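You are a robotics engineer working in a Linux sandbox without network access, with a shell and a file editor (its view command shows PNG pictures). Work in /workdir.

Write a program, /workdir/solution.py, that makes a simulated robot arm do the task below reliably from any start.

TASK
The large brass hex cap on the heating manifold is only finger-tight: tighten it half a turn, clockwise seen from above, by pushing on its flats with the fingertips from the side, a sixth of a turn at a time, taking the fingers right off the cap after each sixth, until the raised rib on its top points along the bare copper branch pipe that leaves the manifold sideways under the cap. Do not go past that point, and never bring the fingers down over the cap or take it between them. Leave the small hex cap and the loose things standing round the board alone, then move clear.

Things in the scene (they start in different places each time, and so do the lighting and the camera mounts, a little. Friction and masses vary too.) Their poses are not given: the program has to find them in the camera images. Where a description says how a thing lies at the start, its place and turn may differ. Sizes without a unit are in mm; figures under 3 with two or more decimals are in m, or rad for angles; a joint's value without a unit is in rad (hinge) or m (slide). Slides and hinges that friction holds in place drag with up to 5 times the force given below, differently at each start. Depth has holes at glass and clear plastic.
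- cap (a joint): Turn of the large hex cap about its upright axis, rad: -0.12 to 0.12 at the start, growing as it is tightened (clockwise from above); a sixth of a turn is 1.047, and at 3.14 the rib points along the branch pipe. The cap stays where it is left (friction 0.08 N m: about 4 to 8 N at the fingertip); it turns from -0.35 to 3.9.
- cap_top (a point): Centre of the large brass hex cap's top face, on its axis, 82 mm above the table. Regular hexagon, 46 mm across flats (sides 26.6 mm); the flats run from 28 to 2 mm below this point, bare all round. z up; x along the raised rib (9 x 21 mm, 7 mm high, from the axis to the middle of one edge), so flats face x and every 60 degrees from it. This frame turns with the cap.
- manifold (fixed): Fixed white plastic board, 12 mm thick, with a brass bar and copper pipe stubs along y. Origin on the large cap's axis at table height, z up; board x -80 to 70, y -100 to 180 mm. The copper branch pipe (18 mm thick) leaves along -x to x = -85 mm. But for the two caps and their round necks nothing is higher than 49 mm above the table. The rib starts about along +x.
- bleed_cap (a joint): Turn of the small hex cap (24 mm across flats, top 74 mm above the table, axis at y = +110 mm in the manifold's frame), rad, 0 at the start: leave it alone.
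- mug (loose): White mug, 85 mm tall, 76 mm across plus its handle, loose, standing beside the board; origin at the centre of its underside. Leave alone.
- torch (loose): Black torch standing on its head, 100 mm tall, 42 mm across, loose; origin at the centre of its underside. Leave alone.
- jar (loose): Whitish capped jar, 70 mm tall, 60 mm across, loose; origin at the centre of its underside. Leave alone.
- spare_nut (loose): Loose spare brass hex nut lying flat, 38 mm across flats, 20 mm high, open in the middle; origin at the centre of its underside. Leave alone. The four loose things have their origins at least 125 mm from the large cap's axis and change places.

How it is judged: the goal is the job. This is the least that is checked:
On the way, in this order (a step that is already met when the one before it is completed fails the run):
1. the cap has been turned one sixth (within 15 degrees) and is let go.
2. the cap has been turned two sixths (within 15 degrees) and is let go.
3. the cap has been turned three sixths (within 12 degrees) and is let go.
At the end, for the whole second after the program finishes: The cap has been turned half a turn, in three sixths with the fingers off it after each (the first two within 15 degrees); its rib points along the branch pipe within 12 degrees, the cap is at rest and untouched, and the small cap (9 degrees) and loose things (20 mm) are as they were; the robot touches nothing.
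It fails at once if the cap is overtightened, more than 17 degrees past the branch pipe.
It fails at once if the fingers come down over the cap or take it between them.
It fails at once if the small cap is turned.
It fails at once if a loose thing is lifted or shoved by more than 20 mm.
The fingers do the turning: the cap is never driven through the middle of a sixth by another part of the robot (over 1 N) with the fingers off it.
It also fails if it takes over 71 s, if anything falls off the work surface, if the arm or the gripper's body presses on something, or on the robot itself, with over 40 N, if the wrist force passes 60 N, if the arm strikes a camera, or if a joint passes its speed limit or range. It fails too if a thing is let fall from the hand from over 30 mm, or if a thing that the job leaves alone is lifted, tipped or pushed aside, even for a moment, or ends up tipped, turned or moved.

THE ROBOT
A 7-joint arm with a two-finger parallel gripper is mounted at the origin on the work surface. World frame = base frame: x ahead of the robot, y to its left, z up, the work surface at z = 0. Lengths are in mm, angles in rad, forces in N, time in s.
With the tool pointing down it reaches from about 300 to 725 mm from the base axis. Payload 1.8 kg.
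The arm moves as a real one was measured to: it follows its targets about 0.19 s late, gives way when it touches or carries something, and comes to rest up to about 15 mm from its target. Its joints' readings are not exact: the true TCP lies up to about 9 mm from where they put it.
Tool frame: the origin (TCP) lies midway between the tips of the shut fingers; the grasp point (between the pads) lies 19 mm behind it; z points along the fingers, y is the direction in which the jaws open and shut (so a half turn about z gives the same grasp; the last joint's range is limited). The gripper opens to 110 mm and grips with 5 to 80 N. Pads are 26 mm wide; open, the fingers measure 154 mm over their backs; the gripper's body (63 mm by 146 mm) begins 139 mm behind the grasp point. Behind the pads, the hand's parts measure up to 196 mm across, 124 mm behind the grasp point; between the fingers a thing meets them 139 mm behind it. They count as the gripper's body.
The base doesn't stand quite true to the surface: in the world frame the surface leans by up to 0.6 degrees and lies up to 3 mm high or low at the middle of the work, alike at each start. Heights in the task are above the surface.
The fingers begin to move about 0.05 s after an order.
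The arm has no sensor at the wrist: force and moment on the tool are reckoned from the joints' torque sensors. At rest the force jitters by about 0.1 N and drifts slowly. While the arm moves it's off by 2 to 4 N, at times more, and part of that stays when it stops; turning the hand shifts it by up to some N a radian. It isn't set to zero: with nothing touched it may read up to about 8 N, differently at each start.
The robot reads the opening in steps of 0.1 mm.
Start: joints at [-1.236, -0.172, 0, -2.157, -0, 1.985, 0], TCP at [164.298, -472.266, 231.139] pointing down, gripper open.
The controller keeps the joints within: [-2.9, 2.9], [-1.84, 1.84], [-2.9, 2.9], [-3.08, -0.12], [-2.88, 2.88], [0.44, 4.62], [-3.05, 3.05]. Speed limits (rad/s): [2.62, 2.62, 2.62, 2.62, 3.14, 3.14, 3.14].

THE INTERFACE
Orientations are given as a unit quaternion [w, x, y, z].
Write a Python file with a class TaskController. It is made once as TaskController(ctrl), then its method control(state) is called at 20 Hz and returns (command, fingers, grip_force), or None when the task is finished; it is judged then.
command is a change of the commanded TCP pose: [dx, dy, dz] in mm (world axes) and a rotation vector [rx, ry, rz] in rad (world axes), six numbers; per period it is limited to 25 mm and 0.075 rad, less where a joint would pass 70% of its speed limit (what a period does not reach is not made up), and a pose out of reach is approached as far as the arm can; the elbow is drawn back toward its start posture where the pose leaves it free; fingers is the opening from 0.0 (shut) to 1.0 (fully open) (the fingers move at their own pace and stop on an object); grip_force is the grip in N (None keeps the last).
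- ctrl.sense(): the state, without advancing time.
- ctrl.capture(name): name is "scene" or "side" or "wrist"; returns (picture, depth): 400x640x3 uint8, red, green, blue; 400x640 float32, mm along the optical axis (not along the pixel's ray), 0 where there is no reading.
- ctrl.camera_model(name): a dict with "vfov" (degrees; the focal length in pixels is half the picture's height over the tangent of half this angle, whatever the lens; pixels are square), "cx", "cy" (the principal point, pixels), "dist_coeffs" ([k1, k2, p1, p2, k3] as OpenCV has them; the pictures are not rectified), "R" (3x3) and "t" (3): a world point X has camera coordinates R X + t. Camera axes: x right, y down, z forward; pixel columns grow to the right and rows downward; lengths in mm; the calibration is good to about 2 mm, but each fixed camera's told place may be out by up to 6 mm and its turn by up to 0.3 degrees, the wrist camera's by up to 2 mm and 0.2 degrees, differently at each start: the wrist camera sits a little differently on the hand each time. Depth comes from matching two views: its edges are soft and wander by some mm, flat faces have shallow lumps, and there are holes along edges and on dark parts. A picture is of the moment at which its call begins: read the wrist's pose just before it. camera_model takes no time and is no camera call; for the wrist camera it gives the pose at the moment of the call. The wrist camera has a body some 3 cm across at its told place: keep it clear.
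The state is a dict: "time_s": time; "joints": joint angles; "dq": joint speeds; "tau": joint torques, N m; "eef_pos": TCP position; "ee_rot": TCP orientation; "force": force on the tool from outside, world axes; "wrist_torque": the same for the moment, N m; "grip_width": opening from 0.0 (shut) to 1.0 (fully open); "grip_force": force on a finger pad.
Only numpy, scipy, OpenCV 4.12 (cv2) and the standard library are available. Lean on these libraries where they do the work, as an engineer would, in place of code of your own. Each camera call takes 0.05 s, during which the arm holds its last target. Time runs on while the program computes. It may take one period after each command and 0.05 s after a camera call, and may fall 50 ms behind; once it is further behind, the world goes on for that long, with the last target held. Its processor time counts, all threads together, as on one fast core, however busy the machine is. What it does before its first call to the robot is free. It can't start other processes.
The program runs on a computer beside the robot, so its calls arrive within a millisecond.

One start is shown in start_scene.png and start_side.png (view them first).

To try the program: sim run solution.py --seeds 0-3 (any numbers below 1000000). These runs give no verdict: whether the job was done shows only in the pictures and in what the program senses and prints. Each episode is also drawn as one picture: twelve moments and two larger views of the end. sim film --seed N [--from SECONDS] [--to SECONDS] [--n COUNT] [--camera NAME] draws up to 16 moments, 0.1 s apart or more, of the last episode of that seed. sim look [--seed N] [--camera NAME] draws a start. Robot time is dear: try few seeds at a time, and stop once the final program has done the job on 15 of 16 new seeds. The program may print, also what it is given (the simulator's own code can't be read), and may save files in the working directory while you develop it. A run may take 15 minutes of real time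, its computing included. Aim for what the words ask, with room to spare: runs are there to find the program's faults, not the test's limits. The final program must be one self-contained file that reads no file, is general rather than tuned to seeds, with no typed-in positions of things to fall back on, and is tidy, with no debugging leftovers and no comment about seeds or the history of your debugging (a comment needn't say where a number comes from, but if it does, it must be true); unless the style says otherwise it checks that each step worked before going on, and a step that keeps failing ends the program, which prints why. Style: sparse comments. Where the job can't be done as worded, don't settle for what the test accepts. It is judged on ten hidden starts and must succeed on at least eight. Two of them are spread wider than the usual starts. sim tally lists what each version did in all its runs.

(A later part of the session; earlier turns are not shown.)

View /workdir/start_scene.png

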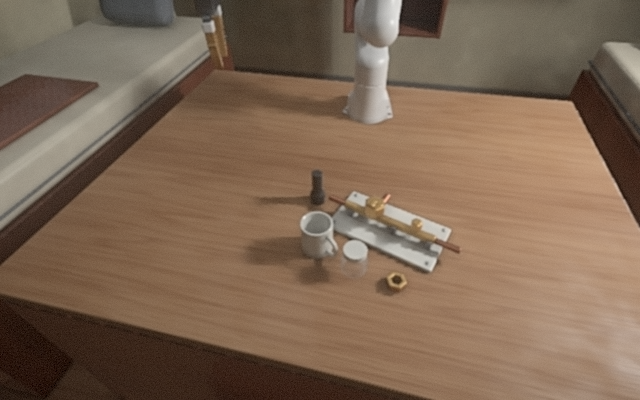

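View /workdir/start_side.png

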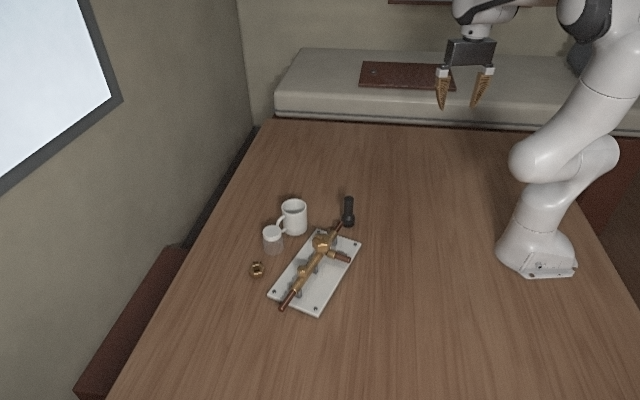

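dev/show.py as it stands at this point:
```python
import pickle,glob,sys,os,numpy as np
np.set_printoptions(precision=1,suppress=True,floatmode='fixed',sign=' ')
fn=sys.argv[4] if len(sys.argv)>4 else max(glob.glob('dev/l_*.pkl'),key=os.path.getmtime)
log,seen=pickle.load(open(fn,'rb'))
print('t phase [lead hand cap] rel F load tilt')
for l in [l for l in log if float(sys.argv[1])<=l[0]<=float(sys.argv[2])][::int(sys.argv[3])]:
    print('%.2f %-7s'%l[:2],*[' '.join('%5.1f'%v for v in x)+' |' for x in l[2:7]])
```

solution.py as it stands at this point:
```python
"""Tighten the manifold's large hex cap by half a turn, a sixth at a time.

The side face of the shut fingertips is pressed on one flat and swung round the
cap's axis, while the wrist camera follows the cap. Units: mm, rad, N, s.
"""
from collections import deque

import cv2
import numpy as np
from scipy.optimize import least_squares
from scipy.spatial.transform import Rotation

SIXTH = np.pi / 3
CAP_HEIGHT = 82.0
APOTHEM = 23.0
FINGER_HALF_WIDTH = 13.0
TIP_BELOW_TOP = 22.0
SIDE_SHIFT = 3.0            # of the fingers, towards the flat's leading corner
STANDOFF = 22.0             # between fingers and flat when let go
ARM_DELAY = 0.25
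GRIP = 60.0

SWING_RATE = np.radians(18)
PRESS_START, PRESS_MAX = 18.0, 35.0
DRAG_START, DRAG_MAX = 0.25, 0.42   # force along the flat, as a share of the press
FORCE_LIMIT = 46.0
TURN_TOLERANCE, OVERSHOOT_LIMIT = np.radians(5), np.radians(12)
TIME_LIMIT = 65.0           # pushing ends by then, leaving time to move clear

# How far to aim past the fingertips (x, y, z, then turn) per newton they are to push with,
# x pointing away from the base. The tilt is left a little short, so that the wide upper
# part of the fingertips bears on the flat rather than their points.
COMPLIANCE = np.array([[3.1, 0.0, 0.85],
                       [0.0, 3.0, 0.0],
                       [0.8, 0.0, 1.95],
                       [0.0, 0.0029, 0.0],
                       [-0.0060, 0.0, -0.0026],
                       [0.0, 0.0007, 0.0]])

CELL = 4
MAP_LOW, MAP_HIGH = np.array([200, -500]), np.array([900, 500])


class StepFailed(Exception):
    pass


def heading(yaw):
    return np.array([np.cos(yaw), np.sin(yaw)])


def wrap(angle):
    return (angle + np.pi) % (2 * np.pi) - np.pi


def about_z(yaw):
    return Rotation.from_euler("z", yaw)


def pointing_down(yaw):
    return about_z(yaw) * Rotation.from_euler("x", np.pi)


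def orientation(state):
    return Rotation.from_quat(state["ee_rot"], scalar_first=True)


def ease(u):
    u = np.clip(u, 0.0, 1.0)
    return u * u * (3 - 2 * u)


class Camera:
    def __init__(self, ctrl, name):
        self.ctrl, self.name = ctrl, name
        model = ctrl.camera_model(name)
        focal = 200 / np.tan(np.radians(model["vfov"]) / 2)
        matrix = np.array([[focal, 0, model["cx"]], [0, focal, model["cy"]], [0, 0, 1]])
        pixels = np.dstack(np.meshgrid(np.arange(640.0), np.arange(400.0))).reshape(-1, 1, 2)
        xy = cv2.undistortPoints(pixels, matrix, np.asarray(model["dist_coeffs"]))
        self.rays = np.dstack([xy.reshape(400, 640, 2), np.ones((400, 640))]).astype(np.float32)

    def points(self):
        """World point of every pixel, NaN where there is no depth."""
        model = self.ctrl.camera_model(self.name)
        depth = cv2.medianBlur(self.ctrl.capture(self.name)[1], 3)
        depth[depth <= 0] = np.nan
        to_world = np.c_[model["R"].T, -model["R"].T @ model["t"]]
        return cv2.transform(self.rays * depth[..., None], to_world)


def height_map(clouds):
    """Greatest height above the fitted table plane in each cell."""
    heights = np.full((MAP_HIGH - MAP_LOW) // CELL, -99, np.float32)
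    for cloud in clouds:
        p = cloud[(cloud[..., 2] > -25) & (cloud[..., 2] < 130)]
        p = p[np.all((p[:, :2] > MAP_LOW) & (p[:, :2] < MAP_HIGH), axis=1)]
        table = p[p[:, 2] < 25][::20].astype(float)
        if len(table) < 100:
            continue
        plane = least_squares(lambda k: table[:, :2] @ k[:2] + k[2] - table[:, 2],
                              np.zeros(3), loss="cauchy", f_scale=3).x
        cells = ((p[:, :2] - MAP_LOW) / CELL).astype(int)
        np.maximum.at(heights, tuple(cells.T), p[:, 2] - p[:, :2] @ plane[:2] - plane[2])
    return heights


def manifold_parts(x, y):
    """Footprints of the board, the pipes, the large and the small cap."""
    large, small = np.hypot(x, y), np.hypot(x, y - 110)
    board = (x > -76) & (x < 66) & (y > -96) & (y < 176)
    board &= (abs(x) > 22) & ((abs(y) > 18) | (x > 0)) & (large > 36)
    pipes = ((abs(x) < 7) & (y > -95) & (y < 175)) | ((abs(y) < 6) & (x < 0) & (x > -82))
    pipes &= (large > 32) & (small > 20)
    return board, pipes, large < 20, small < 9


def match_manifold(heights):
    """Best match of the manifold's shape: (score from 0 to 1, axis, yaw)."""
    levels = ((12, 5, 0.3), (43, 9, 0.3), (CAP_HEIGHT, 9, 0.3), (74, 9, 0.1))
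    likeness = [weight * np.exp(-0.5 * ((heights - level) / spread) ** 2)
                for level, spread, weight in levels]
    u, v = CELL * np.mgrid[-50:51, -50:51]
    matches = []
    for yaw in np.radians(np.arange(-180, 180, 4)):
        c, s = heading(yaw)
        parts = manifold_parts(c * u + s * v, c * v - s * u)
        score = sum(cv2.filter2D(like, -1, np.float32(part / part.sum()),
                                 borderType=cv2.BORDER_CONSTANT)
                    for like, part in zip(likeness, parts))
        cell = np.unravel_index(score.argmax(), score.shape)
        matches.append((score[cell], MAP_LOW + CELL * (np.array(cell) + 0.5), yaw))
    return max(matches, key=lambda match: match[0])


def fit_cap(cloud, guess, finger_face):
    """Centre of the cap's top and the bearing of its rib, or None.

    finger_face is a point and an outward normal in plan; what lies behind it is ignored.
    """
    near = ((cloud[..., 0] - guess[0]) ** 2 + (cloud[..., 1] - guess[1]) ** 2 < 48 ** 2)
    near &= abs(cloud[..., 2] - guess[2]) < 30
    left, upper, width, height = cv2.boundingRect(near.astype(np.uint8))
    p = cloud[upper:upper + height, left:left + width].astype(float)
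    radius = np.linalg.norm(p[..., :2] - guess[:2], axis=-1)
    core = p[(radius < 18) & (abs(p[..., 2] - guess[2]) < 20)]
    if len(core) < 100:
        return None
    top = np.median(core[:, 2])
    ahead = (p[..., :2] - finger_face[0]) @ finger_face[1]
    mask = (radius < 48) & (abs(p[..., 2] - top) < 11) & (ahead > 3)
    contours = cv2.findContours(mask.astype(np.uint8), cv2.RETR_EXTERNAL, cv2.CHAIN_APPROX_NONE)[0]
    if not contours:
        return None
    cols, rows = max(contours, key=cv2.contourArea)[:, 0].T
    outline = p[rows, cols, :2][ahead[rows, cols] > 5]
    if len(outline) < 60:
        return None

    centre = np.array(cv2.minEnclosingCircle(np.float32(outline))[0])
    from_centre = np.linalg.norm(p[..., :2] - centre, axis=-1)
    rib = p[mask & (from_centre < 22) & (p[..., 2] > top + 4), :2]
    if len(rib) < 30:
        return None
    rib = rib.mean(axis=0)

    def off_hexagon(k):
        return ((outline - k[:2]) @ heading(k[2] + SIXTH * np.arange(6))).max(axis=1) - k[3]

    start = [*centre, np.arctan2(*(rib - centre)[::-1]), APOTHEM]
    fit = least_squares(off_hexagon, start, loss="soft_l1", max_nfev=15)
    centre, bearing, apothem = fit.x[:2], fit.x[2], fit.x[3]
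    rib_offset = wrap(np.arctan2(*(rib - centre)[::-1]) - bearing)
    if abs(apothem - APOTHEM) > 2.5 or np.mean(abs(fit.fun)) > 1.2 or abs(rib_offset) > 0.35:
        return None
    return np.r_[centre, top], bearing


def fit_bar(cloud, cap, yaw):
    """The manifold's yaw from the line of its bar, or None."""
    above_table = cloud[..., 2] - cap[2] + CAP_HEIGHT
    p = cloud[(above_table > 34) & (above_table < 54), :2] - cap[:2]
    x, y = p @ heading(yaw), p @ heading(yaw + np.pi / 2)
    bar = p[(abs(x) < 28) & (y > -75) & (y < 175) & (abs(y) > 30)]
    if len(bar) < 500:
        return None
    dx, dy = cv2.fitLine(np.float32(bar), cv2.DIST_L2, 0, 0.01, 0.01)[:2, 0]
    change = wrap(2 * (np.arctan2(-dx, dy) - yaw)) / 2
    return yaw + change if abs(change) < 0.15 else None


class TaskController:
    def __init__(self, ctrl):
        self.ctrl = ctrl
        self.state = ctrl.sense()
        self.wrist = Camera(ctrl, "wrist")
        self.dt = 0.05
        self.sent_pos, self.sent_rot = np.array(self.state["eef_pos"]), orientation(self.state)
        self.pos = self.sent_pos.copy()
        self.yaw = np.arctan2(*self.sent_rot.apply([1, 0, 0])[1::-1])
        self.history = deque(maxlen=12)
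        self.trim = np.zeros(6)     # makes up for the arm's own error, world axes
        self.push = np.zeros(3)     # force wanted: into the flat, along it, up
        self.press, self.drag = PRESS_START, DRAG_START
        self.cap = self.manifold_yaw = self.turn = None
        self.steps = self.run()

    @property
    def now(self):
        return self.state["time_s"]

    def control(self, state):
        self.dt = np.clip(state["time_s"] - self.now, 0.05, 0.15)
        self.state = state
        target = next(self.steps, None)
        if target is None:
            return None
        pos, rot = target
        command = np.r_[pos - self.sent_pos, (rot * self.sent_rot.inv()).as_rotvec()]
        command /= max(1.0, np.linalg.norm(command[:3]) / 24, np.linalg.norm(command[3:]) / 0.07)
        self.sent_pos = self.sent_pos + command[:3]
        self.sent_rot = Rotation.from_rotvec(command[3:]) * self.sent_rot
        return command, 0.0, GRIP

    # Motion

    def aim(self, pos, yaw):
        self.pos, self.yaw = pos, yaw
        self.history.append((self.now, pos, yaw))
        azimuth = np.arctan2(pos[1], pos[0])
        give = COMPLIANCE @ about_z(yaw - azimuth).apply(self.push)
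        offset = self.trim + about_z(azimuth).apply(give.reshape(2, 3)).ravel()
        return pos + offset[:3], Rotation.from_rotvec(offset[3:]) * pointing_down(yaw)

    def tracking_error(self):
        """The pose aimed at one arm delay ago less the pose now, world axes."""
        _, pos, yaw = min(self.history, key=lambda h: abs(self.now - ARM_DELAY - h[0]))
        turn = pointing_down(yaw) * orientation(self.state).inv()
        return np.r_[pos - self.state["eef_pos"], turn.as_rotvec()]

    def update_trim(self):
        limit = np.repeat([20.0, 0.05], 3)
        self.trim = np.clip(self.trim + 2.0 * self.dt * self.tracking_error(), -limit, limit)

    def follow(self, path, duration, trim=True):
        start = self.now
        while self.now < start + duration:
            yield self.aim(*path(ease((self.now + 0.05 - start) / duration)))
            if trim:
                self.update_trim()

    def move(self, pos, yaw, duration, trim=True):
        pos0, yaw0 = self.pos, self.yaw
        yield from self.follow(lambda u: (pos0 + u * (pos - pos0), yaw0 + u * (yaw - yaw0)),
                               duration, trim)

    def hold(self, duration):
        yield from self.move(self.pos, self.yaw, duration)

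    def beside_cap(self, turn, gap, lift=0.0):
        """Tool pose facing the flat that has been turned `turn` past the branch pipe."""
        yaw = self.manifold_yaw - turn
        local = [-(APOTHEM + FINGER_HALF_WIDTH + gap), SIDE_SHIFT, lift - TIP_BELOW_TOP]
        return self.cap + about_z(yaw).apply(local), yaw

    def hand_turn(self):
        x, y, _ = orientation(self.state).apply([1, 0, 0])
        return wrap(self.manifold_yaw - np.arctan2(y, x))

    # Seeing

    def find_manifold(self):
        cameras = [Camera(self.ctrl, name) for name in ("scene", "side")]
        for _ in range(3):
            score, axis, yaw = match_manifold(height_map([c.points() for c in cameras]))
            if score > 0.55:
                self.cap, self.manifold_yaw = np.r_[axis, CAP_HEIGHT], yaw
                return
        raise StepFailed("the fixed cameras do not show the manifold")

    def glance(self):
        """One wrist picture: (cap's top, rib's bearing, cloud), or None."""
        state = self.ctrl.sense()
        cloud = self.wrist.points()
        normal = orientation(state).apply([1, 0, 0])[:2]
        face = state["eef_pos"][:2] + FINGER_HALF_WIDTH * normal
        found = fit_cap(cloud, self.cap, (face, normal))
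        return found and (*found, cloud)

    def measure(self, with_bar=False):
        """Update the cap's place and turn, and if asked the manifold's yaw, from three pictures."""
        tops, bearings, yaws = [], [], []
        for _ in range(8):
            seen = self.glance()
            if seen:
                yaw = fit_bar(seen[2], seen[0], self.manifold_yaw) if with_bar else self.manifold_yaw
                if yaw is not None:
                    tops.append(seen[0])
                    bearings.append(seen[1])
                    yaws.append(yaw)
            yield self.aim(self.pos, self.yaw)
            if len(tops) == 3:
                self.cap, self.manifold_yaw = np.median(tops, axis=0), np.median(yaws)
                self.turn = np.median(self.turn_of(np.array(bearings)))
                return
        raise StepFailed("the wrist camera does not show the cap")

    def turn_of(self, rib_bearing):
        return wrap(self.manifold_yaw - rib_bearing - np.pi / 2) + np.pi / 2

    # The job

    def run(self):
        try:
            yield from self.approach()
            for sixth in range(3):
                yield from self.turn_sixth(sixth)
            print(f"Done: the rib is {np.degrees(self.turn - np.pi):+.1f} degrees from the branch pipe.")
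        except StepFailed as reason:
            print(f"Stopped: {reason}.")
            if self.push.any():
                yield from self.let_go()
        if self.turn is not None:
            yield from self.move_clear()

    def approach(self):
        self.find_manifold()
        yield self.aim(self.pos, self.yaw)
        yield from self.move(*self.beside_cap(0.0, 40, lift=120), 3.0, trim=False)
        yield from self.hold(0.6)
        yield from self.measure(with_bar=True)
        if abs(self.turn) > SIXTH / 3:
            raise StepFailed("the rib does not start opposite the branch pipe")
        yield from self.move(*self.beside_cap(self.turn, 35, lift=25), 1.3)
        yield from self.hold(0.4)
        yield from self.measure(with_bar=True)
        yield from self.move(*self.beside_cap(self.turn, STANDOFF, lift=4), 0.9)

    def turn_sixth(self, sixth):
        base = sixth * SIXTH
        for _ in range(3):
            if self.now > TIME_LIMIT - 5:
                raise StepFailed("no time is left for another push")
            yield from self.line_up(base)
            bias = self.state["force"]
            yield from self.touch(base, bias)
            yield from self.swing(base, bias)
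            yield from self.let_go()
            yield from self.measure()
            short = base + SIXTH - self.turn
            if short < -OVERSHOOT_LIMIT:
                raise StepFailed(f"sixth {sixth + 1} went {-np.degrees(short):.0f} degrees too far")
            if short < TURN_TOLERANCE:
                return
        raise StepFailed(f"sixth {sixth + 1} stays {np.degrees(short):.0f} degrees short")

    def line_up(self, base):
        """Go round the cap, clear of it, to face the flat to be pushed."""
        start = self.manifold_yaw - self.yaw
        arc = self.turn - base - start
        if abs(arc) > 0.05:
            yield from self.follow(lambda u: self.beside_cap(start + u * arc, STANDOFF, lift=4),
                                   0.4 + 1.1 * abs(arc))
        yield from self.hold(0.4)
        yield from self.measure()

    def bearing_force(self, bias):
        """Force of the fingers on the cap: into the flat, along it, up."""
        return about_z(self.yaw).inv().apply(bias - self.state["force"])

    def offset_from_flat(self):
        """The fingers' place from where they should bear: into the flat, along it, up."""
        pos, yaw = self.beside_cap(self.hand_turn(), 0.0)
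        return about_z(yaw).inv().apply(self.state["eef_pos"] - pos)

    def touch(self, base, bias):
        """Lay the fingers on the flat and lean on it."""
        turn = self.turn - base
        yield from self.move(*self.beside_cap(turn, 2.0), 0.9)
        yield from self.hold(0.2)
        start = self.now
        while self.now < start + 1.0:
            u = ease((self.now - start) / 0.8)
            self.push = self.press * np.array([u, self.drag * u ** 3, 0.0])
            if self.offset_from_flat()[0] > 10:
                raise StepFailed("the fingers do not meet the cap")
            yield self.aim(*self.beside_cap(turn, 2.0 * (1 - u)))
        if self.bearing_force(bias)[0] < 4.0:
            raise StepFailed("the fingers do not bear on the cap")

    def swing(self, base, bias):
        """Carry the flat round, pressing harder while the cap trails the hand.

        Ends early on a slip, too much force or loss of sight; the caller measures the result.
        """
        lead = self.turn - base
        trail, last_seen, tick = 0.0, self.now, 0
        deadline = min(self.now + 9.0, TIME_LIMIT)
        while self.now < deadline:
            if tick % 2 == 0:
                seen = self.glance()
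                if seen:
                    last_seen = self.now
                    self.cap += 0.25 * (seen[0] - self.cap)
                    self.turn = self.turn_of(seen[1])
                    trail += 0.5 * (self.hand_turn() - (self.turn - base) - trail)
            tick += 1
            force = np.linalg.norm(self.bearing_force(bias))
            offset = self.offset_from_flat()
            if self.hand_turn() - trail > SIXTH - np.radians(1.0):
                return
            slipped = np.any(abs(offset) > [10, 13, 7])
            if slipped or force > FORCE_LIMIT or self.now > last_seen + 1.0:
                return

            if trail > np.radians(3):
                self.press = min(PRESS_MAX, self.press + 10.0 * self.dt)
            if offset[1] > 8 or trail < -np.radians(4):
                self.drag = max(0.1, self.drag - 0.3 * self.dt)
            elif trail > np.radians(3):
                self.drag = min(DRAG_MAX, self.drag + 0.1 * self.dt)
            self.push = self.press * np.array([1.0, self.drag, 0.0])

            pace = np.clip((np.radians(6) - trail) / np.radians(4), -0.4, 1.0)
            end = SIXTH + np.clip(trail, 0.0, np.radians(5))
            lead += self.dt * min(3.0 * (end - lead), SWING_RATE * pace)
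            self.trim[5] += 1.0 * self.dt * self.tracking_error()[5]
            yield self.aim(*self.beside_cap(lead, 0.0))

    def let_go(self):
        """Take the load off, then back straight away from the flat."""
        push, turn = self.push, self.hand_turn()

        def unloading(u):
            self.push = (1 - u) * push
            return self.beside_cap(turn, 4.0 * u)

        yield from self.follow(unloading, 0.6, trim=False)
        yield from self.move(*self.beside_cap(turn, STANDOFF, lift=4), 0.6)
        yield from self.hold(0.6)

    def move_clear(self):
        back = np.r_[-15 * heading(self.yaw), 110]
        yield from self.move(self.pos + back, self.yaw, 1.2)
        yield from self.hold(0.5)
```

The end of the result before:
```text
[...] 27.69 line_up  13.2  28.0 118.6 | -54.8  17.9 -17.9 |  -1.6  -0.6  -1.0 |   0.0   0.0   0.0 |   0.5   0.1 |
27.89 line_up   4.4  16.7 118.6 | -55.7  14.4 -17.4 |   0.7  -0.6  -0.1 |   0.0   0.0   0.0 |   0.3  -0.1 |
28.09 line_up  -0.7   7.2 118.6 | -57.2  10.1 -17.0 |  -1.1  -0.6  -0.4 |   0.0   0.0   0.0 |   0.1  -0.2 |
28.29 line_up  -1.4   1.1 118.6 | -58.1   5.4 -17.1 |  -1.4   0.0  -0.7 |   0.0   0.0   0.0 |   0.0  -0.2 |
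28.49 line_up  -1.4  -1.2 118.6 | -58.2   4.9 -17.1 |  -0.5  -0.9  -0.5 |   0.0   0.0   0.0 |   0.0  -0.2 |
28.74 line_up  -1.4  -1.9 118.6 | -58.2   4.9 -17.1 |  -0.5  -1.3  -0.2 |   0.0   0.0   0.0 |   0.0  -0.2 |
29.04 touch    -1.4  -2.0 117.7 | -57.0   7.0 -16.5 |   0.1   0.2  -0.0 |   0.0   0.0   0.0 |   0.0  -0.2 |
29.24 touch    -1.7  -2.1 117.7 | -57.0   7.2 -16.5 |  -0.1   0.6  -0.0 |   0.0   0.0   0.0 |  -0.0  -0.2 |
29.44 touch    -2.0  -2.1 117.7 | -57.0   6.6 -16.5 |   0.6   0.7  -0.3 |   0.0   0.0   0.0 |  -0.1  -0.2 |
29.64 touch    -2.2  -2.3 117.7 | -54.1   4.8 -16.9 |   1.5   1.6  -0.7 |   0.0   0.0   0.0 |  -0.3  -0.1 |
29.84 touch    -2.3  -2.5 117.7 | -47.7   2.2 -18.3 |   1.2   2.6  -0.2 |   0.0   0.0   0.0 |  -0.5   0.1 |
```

```bash
cd /workdir; rm -f dev/l_59* ; cat >> dev/fit2.py <<'E'
k=least_squares(lambda k:res(k).ravel(),[400,15,1]).x
print('----',k,res(k).mean(0),res(k).std(0))
for r in (.3,.35,.4,.45,.5,.55,.6,.65,.7):
    def e(v):
        o,z=fk([0,v[0],0,v[1],0,v[0]-v[1],0]); p=o[6]+.3483*z[6]; return [p[0]-r,p[2]-.066]
    v=least_squares(e,[0,-2.2]).x; q=[0,v[0],0,v[1],0,v[0]-v[1],0]; o,z=fk(q); p=o[6]+.3483*z[6]
    C=comp(k,jac(o,z,p)[None],jac(o,z,o[6]+.107*z[6])[None],jac(o,z,p+[.01,-.007,.018])[None])[0]
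    print(r,v,'xx %.2f xz %.2f yy %.2f zx %.2f zz %.2f roll %.2f pitch %.2f %.2f yaw %.2f'%(C[0,0],C[0,2],C[1,1],C[2,0],C[2,2],C[3,1],C[4,0],C[4,2],C[5,1]))
E
python3 dev/fit2.py | sed -n '/----/,$p'
```

```text
---- [343.03  15.35   1.36] [-0.14 -0.5   1.07  1.78 -2.1   6.94] [4.87 3.01 2.04 2.53 4.33 4.52]
0.3 [-0.59 -2.99] xx 2.96 xz 1.57 yy 1.54 zx 1.44 zz 1.50 roll 1.77 pitch -6.56 -3.63 yaw 1.04
0.35 [-0.4  -2.85] xx 3.06 xz 1.50 yy 1.77 zx 1.37 zz 1.58 roll 1.42 pitch -6.44 -3.65 yaw 1.24
0.4 [-0.24 -2.7 ] xx 3.11 xz 1.41 yy 2.05 zx 1.28 zz 1.70 roll 1.44 pitch -6.37 -3.61 yaw 1.33
0.45 [-0.1  -2.54] xx 3.13 xz 1.33 yy 2.34 zx 1.20 zz 1.82 roll 1.66 pitch -6.33 -3.53 yaw 1.35
0.5 [ 0.04 -2.37] xx 3.13 xz 1.25 yy 2.61 zx 1.13 zz 1.94 roll 2.00 pitch -6.32 -3.43 yaw 1.32
0.55 [ 0.17 -2.2 ] xx 3.11 xz 1.18 yy 2.86 zx 1.05 zz 2.04 roll 2.40 pitch -6.33 -3.31 yaw 1.27
0.6 [ 0.3  -2.01] xx 3.07 xz 1.11 yy 3.09 zx 0.99 zz 2.14 roll 2.85 pitch -6.37 -3.20 yaw 1.22
0.65 [ 0.44 -1.8 ] xx 2.99 xz 1.04 yy 3.30 zx 0.92 zz 2.23 roll 3.35 pitch -6.42 -3.09 yaw 1.18
0.7 [ 0.59 -1.55] xx 2.88 xz 0.98 yy 3.49 zx 0.86 zz 2.30 roll 3.90 pitch -6.49 -2.99 yaw 1.17
```

```bash
cd /workdir; cat > dev/ed.py <<'E'
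s=open('solution.py').read()
def rep(a,b):
    global s
    assert s.count(a)==1,a
    s=s.replace(a,b)
a=s.index("# How far to aim"); b=s.index("CELL = 4")
s=s[:a]+'''# The arm is soft. These say how far to aim past the fingertips (x, y, z, then turn about each)
# per newton of push along x (away from the base) and along y, at a near and a far reach.
# The tilt is left a little short, so the wide part of the fingertips bears, not their points.
REACHES = (350.0, 650.0)
GIVE_NEAR = np.array([[3.05, 0, 1.35, 0, -0.0057, 0], [0, 1.8, 0, 0.0013, 0, 0.0012]])
GIVE_FAR = np.array([[3.05, 0, 0.85, 0, -0.0060, 0], [0, 3.3, 0, 0.0031, 0, 0.0010]])

'''+s[b:]
rep('''        azimuth = np.arctan2(pos[1], pos[0])
        give = COMPLIANCE @ about_z(yaw - azimuth).apply(self.push)
''','''        reach, azimuth, _ = cylindrical(pos)
        far = np.interp(reach, REACHES, (0.0, 1.0))
        force = about_z(yaw - azimuth).apply([*self.push, 0.0])[:2]
        give = force @ (GIVE_NEAR + far * (GIVE_FAR - GIVE_NEAR))
''')
rep("self.push = np.zeros(3)     # force wanted: into the flat, along it, up","self.push = np.zeros(2)     # force wanted: into the flat, along it")
rep("[u, self.drag * u ** 3, 0.0]","[u, self.drag * u ** 3]")
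rep("[1.0, self.drag, 0.0]","[1.0, self.drag]")
rep('''def about_z(yaw):''','''def cylindrical(pos):
    return np.array([np.hypot(pos[0], pos[1]), np.arctan2(pos[1], pos[0]), pos[2]])


def about_z(yaw):''')
rep('''    def move(self, pos, yaw, duration, trim=True):
        pos0, yaw0 = self.pos, self.yaw
        yield from self.follow(lambda u: (pos0 + u * (pos - pos0), yaw0 + u * (yaw - yaw0)),
                               duration, trim)
''','''    def move(self, pos, yaw, duration, trim=True):
        """Move in an arc about the base."""
        start, end = np.r_[cylindrical(self.pos), self.yaw], np.r_[cylindrical(pos), yaw]

        def path(u):
            reach, azimuth, height, hand_yaw = start + u * (end - start)
            return np.r_[reach * heading(azimuth), height], hand_yaw

        yield from self.follow(path, duration, trim)
''')
rep("SIDE_SHIFT = 3.0","SIDE_SHIFT = 4.0")
rep("beside_cap(0.0, 40, lift=120)","beside_cap(0.0, 35, lift=120)")
rep("beside_cap(self.turn, 35, lift=25)","beside_cap(self.turn, 30, lift=25)")
open('solution.py','w').write(s)
E
python3 dev/ed.py; sed -i 's/s.push\[:3\]/s.push/g' dev/tail.py; cat solution.py dev/tail.py > dev/t.py; sim run dev/t.py --seeds 10,5,20,21 | grep -v drawn
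```

```text
seed 10: ran (39.61 s, 0.96 s of it while the program computed)
  peaks (forces smoothed over 0.04 s; joint_speed as a share of its limit): {'wrist_N': 27.5, 'joint_speed': 0.34}
  printed:
      score 0.78
      t 5.0  turn 0.2 cap [ 428.2 -133.2   88.7] yaw -9.2
      t 7.0  turn 2.0 cap [ 428.9 -129.2   88.7] yaw -9.0
      swing 3.4s Fmax [21.  7.  2.] side -0.1..3.3 z -22.1..-21.5 trail -2.9..2.9 load [18.  4.]
      t 16.4 let_go turn 59.8 cap [ 431.1 -127.    89.4] yaw -9.0
      swing 3.9s Fmax [26. 11.  4.] side -5.5..1.4 z -20.3..-19.3 trail -3.1..10.9 load [24.  7.]
      t 26.8 let_go turn 120.0 cap [ 431.1 -127.1   89.4] yaw -9.0
      swing 3.4s Fmax [27. 14.  5.] side -4.0..0.8 z -22.6..-21.6 trail -3.3..3.7 load [24.  7.]
      t 36.6 let_go turn 180.3 cap [ 431.2 -127.    89.4] yaw -9.0
    Done: the rib is +0.3 degrees from the branch pipe.
      missed 0 of 98
seed 5: ran (40.88 s, 0.98 s of it while the program computed)
  peaks (forces smoothed over 0.04 s; joint_speed as a share of its limit): {'wrist_N': 34.43, 'joint_speed': 0.33}
  printed:
      score 0.85
      t 5.0  turn 4.4 cap [673.7  12.   86.8] yaw -12.5
      t 7.1  turn 4.1 cap [672.5  15.4  87.2] yaw -12.0
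      swing 4.7s Fmax [31. 14.  2.] side -0.2..7.9 z -23.7..-23.4 trail -1.1..12.4 load [30. 11.]
      t 17.7 let_go turn 60.4 cap [670.1  16.4  87.5] yaw -12.0
      swing 3.6s Fmax [34. 16.  2.] side -1.2..3.9 z -24.1..-23.5 trail -1.0..4.7 load [30. 11.]
      t 27.8 let_go turn 119.5 cap [670.1  16.5  87.5] yaw -12.0
      swing 3.6s Fmax [33. 12.  2.] side -0.8..3.5 z -24.2..-23.5 trail -0.8..4.6 load [30. 11.]
      t 37.9 let_go turn 179.4 cap [670.2  16.6  87.5] yaw -12.0
    Done: the rib is -0.6 degrees from the branch pipe.
      missed 0 of 106
seed 20: ran (43.5 s, 0.9 s of it while the program computed)
  peaks (forces smoothed over 0.04 s; joint_speed as a share of its limit): {'wrist_N': 34.41, 'joint_speed': 0.36}
  printed:
      score 0.82
      t 5.0  turn 0.3 cap [545.9 -26.9  89.7] yaw 1.7
      t 7.0  turn -0.2 cap [545.7 -23.4  89.7] yaw 1.8
      swing 5.4s Fmax [33. 12.  3.] side -1.1..5.2 z -23.8..-23.3 trail -0.4..11.4 load [32. 12.]
      t 18.2 let_go turn 59.7 cap [545.5 -21.2  90.3] yaw 1.8
      swing 5.5s Fmax [34. 14.  5.] side -2.9..3.0 z -22.6..-22.2 trail -1.3..8.1 load [35. 15.]
      t 30.3 let_go turn 121.1 cap [545.6 -21.1  90.3] yaw 1.8
      swing 3.7s Fmax [33. 18.  4.] side -1.2..2.5 z -22.6..-22.1 trail -0.4..4.9 load [35. 15.]
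      t 40.5 let_go turn 180.5 cap [545.8 -21.1  90.4] yaw 1.8
    Done: the rib is +0.5 degrees from the branch pipe.
      missed 0 of 122
seed 21: ran (40.26 s, 1.01 s of it while the program computed)
  peaks (forces smoothed over 0.04 s; joint_speed as a share of its limit): {'wrist_N': 28.9, 'joint_speed': 0.34}
  printed:
      score 0.86
      t 5.1  turn -0.1 cap [574.9  85.2  89.7] yaw -23.4
      t 7.1  turn -0.5 cap [573.6  88.7  89.7] yaw -23.1
      swing 4.4s Fmax [27. 12.  2.] side -1.5..5.5 z -23.5..-23.3 trail -2.6..10.9 load [26.  8.]
      t 17.3 let_go turn 60.3 cap [572.   90.5  89.7] yaw -23.1
      swing 3.6s Fmax [28. 13.  3.] side 0.9..5.0 z -23.1..-22.7 trail -1.8..3.7 load [26.  8.]
      t 27.3 let_go turn 120.5 cap [572.   90.4  89.7] yaw -23.1
      swing 3.5s Fmax [30. 14.  4.] side 0.3..5.0 z -23.1..-22.7 trail -1.6..4.1 load [26.  8.]
      t 37.3 let_go turn 179.6 cap [572.2  90.3  89.7] yaw -23.1
    Done: the rib is -0.4 degrees from the branch pipe.
      missed 0 of 102
4 run
```

```bash
cd /workdir; python3 dev/show.py 9.5 29 3 dev/l_545*| grep -v -e line_up -e let_go
```

```text
t phase [lead hand cap] rel F load tilt
9.50 touch     1.6   1.3   1.6 | -40.4   3.9 -20.6 |   0.3  -0.6  -0.7 |   0.0   0.0 |   0.0  -0.4 |
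9.65 touch     1.6   1.5   1.6 | -37.0   4.2 -22.6 |   0.7   0.1   0.4 |   0.0   0.0 |   0.0  -0.4 |
9.80 touch     1.6   1.6   1.6 | -35.6   4.1 -23.7 |   0.3   0.4   0.1 |   0.8   0.0 |   0.1  -0.3 |
9.95 touch     1.6   1.6   1.6 | -35.2   4.0 -23.8 |   2.0   0.3  -0.4 |   4.2   0.1 |   0.0  -0.3 |
10.10 touch     1.6   1.6   1.6 | -34.8   4.0 -23.6 |   5.5   0.2   0.2 |   9.0   0.6 |   0.0  -0.3 |
10.25 touch     1.6   1.5   1.6 | -34.4   4.0 -23.4 |  10.6   0.7   0.1 |  13.8   2.0 |  -0.0  -0.4 |
10.40 touch     1.6   1.5   1.6 | -33.9   4.1 -23.3 |  15.5   1.8  -0.3 |  17.2   3.9 |  -0.1  -0.4 |
10.55 touch     1.6   1.4   1.6 | -33.6   4.2 -23.2 |  18.5   3.5  -0.2 |  18.0   4.5 |  -0.2  -0.4 |
10.70 swing     2.5   1.4   0.6 | -34.0   3.6 -23.3 |  19.0   3.9  -0.1 |  18.0   4.5 |  -0.2  -0.3 |
10.95 swing     7.0   2.5   1.0 | -34.5   1.0 -23.4 |  19.5   4.8  -0.4 |  18.0   4.5 |  -0.2  -0.3 |
11.15 swing    10.4   5.5   1.3 | -35.0  -0.6 -23.5 |  19.7   6.8  -0.9 |  18.0   4.5 |  -0.3  -0.2 |
11.40 swing    12.2   9.8  -0.4 | -35.6  -0.8 -23.6 |  19.3   6.1  -0.9 |  19.5   5.2 |  -0.3  -0.1 |
11.60 swing    10.7  11.7   0.3 | -35.8   0.5 -23.6 |  21.1   5.2  -0.3 |  21.5   6.1 |  -0.4  -0.0 |
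11.85 swing     8.9  11.6   0.4 | -35.6   1.6 -23.5 |  23.8   6.1  -0.6 |  24.0   7.4 |  -0.5  -0.0 |
12.05 swing     7.5  10.8   0.7 | -35.6   2.3 -23.5 |  26.0   7.5  -0.2 |  26.0   8.6 |  -0.7   0.0 |
12.30 swing     5.7   8.7   0.1 | -34.8   4.1 -23.5 |  28.4   8.1  -0.5 |  28.5  10.1 |  -0.7   0.0 |
12.50 swing     5.8   7.1   5.9 | -34.5   4.8 -23.6 |  31.4   9.3   0.3 |  30.5  11.4 |  -0.7   0.1 |
12.75 swing     9.4   6.4   6.8 | -34.6   2.4 -23.5 |  32.2  12.0   1.0 |  31.5  12.1 |  -0.7   0.2 |
12.95 swing    13.0   7.5   6.0 | -35.0   0.3 -23.5 |  30.7  11.5   1.6 |  31.5  12.1 |  -0.8   0.6 |
13.20 swing    17.5  11.5   7.0 | -35.1  -0.6 -23.5 |  29.1  11.1   1.7 |  31.5  12.1 |  -0.9   0.9 |
13.40 swing    20.8  15.2  12.4 | -35.3  -0.2 -23.4 |  29.6  10.2   2.0 |  31.5  12.1 |  -1.1   1.0 |
13.65 swing    24.6  19.9  15.0 | -35.4   0.1 -23.4 |  30.6   9.8   0.4 |  31.5  12.1 |  -1.2   1.0 |
13.85 swing    27.7  23.2  20.7 | -35.3   0.5 -23.5 |  30.1   9.5   1.2 |  31.5  12.1 |  -1.3   0.9 |
14.10 swing    32.0  27.4  24.6 | -35.2   0.3 -23.5 |  30.1   9.0   2.9 |  31.5  12.1 |  -1.4   0.8 |
14.30 swing    35.1  30.7  27.8 | -35.3   0.6 -23.5 |  30.0   8.4   2.5 |  31.5  12.1 |  -1.4   0.7 |
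14.55 swing    39.3  35.1  32.1 | -35.2   0.7 -23.6 |  30.9   9.1   1.6 |  31.5  12.1 |  -1.4   0.6 |
14.75 swing    42.9  38.4  36.9 | -35.1   0.7 -23.6 |  30.1   8.7   0.9 |  31.5  12.1 |  -1.4   0.5 |
15.00 swing    47.4  43.1  40.4 | -35.1   0.8 -23.7 |  30.5   8.4   1.0 |  31.5  12.1 |  -1.3   0.4 |
15.20 swing    51.0  46.7  46.4 | -35.0   0.9 -23.7 |  29.9   8.9   0.6 |  31.5  12.1 |  -1.2   0.4 |
15.45 swing    55.5  51.4  48.8 | -34.9   1.1 -23.8 |  32.2   9.6   1.3 |  31.5  12.1 |  -1.1   0.3 |
15.65 swing    58.2  54.9  53.8 | -34.9   1.8 -23.8 |  32.6   9.0   1.0 |  31.5  12.1 |  -1.0   0.3 |
15.90 swing    59.7  58.5  56.9 | -34.8   3.3 -23.8 |  32.2   8.2  -0.1 |  31.5  12.1 |  -0.9   0.3 |
20.60 touch    -0.3  -0.7  59.2 | -58.9   5.5 -16.6 |  -0.1   0.2  -0.1 |   0.0   0.0 |   0.0  -0.1 |
20.75 touch    -0.4  -0.7  59.2 | -59.0   5.4 -16.6 |   0.2   0.5   0.4 |   0.0   0.0 |   0.0  -0.1 |
20.90 touch    -0.5  -0.6  59.2 | -58.7   5.3 -16.5 |   0.5   0.3   0.4 |   0.0   0.0 |   0.0  -0.2 |
21.05 touch    -0.6  -0.6  59.2 | -57.8   5.1 -16.3 |   0.4   0.3   0.7 |   0.0   0.0 |  -0.0  -0.3 |
21.20 touch    -0.7  -0.6  59.2 | -55.7   5.0 -16.2 |   0.6   0.8   0.6 |   0.0   0.0 |  -0.0  -0.4 |
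21.35 touch    -0.8  -0.7  59.2 | -50.4   4.7 -16.9 |   1.5   1.4   1.3 |   0.0   0.0 |  -0.1  -0.5 |
21.50 touch    -0.8  -0.8  59.2 | -44.3   4.1 -18.7 |   1.3   0.6   1.5 |   0.0   0.0 |  -0.1  -0.5 |
21.65 touch    -0.8  -0.8  59.2 | -39.8   3.6 -21.2 |   1.4   1.4   1.5 |   0.0   0.0 |  -0.1  -0.4 |
21.80 touch    -0.8  -0.8  59.2 | -37.3   3.3 -23.0 |   0.9   1.0   0.7 |   2.9   0.0 |  -0.2  -0.3 |
21.95 touch    -0.8  -0.8  59.2 | -34.5   3.1 -22.7 |   7.1   1.9   0.2 |  10.0   0.4 |  -0.2  -0.4 |
22.10 touch    -0.8  -0.8  59.2 | -34.1   3.1 -22.6 |  11.5   2.3   1.3 |  18.7   2.5 |  -0.2  -0.4 |
22.25 touch    -0.8  -0.8  59.2 | -33.3   3.3 -22.3 |  21.4   4.1  -0.0 |  26.6   7.3 |  -0.2  -0.4 |
22.40 touch    -0.8  -0.9  59.2 | -32.6   3.5 -22.1 |  29.5   8.6  -0.9 |  31.1  11.7 |  -0.2  -0.5 |
22.55 touch    -0.8  -0.9  59.2 | -32.3   3.7 -22.0 |  33.1  11.4  -1.7 |  31.5  12.1 |  -0.2  -0.4 |
22.75 swing     1.9  -1.0  60.3 | -33.0   2.0 -22.2 |  32.6  13.1  -1.9 |  31.5  12.1 |  -0.2  -0.2 |
22.95 swing     5.5  -0.3  60.6 | -33.9  -0.3 -22.5 |  31.8  12.6  -2.6 |  31.5  12.1 |  -0.2  -0.2 |
23.20 swing    10.0   3.5  58.8 | -34.3  -2.4 -22.5 |  29.9  13.1  -0.1 |  31.5  12.1 |  -0.2   0.2 |
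23.40 swing    12.1   7.1  60.7 | -34.8  -2.7 -22.6 |  28.9  13.1   0.5 |  33.5  13.6 |  -0.3   0.6 |
23.65 swing    12.8  10.6  62.8 | -35.1   0.2 -22.4 |  28.0  12.9   3.6 |  35.0  14.7 |  -0.4   1.4 |
23.85 swing    14.7  12.0  70.4 | -35.4   0.3 -22.3 |  27.6  13.1   4.8 |  35.0  14.7 |  -0.6   2.1 |
24.10 swing    18.1  14.3  69.9 | -35.5  -0.8 -22.2 |  28.2  14.1   4.7 |  35.0  14.7 |  -0.8   2.5 |
24.30 swing    21.3  16.9  74.9 | -35.6  -1.2 -22.2 |  26.2  13.2   4.3 |  35.0  14.7 |  -1.0   2.5 |
24.55 swing    25.4  20.9  76.5 | -35.7  -1.6 -22.2 |  28.5  12.4   4.2 |  35.0  14.7 |  -1.3   2.6 |
24.75 swing    28.2  24.2  80.6 | -35.7  -1.4 -22.2 |  26.9  12.6   4.6 |  35.0  14.7 |  -1.4   2.6 |
25.00 swing    31.1  28.0  82.6 | -35.7  -1.0 -22.2 |  28.1  11.5   5.0 |  35.0  14.7 |  -1.7   2.5 |
25.20 swing    33.3  30.4  87.2 | -35.7  -0.7 -22.2 |  27.8   9.3   4.1 |  35.0  14.7 |  -1.8   2.5 |
25.45 swing    36.3  33.3  89.2 | -35.6  -0.9 -22.2 |  27.9  10.0   5.2 |  35.0  14.7 |  -1.9   2.3 |
25.65 swing    38.7  35.7  91.2 | -35.5  -0.8 -22.3 |  28.2  10.1   5.1 |  35.0  14.7 |  -2.0   2.2 |
25.90 swing    41.2  38.7  94.3 | -35.4  -0.4 -22.3 |  28.2   9.3   3.6 |  35.0  14.7 |  -2.0   2.2 |
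26.10 swing    42.9  40.8  95.6 | -35.4  -0.2 -22.3 |  29.0  10.0   4.5 |  35.0  14.7 |  -2.0   2.1 |
26.35 swing    44.5  43.2  97.8 | -35.4   0.4 -22.4 |  29.0   8.2   3.6 |  35.0  14.7 |  -2.0   2.1 |
26.55 swing    46.2  44.5 101.4 | -35.3   0.2 -22.4 |  29.6   8.0   4.2 |  35.0  14.7 |  -2.0   2.1 |
26.80 swing    48.6  46.6 101.3 | -35.2  -0.1 -22.4 |  29.5   8.0   3.2 |  35.0  14.7 |  -2.0   2.0 |
27.00 swing    50.9  48.4 104.6 | -35.2  -0.3 -22.4 |  30.2   8.8   3.6 |  35.0  14.7 |  -2.0   2.0 |
27.25 swing    53.6  51.1 106.4 | -35.2  -0.3 -22.5 |  31.5   8.2   3.9 |  35.0  14.7 |  -2.0   1.9 |
27.45 swing    56.2  53.2 110.2 | -35.2  -0.6 -22.5 |  31.3   8.8   4.4 |  35.0  14.7 |  -2.0   1.9 |
27.70 swing    59.6  56.4 112.3 | -35.2  -0.8 -22.5 |  32.1   7.1   4.0 |  35.0  14.7 |  -2.0   1.8 |
27.90 swing    61.3  59.1 117.0 | -35.1  -0.1 -22.5 |  32.9   6.8   4.0 |  35.0  14.7 |  -2.0   1.8 |
```

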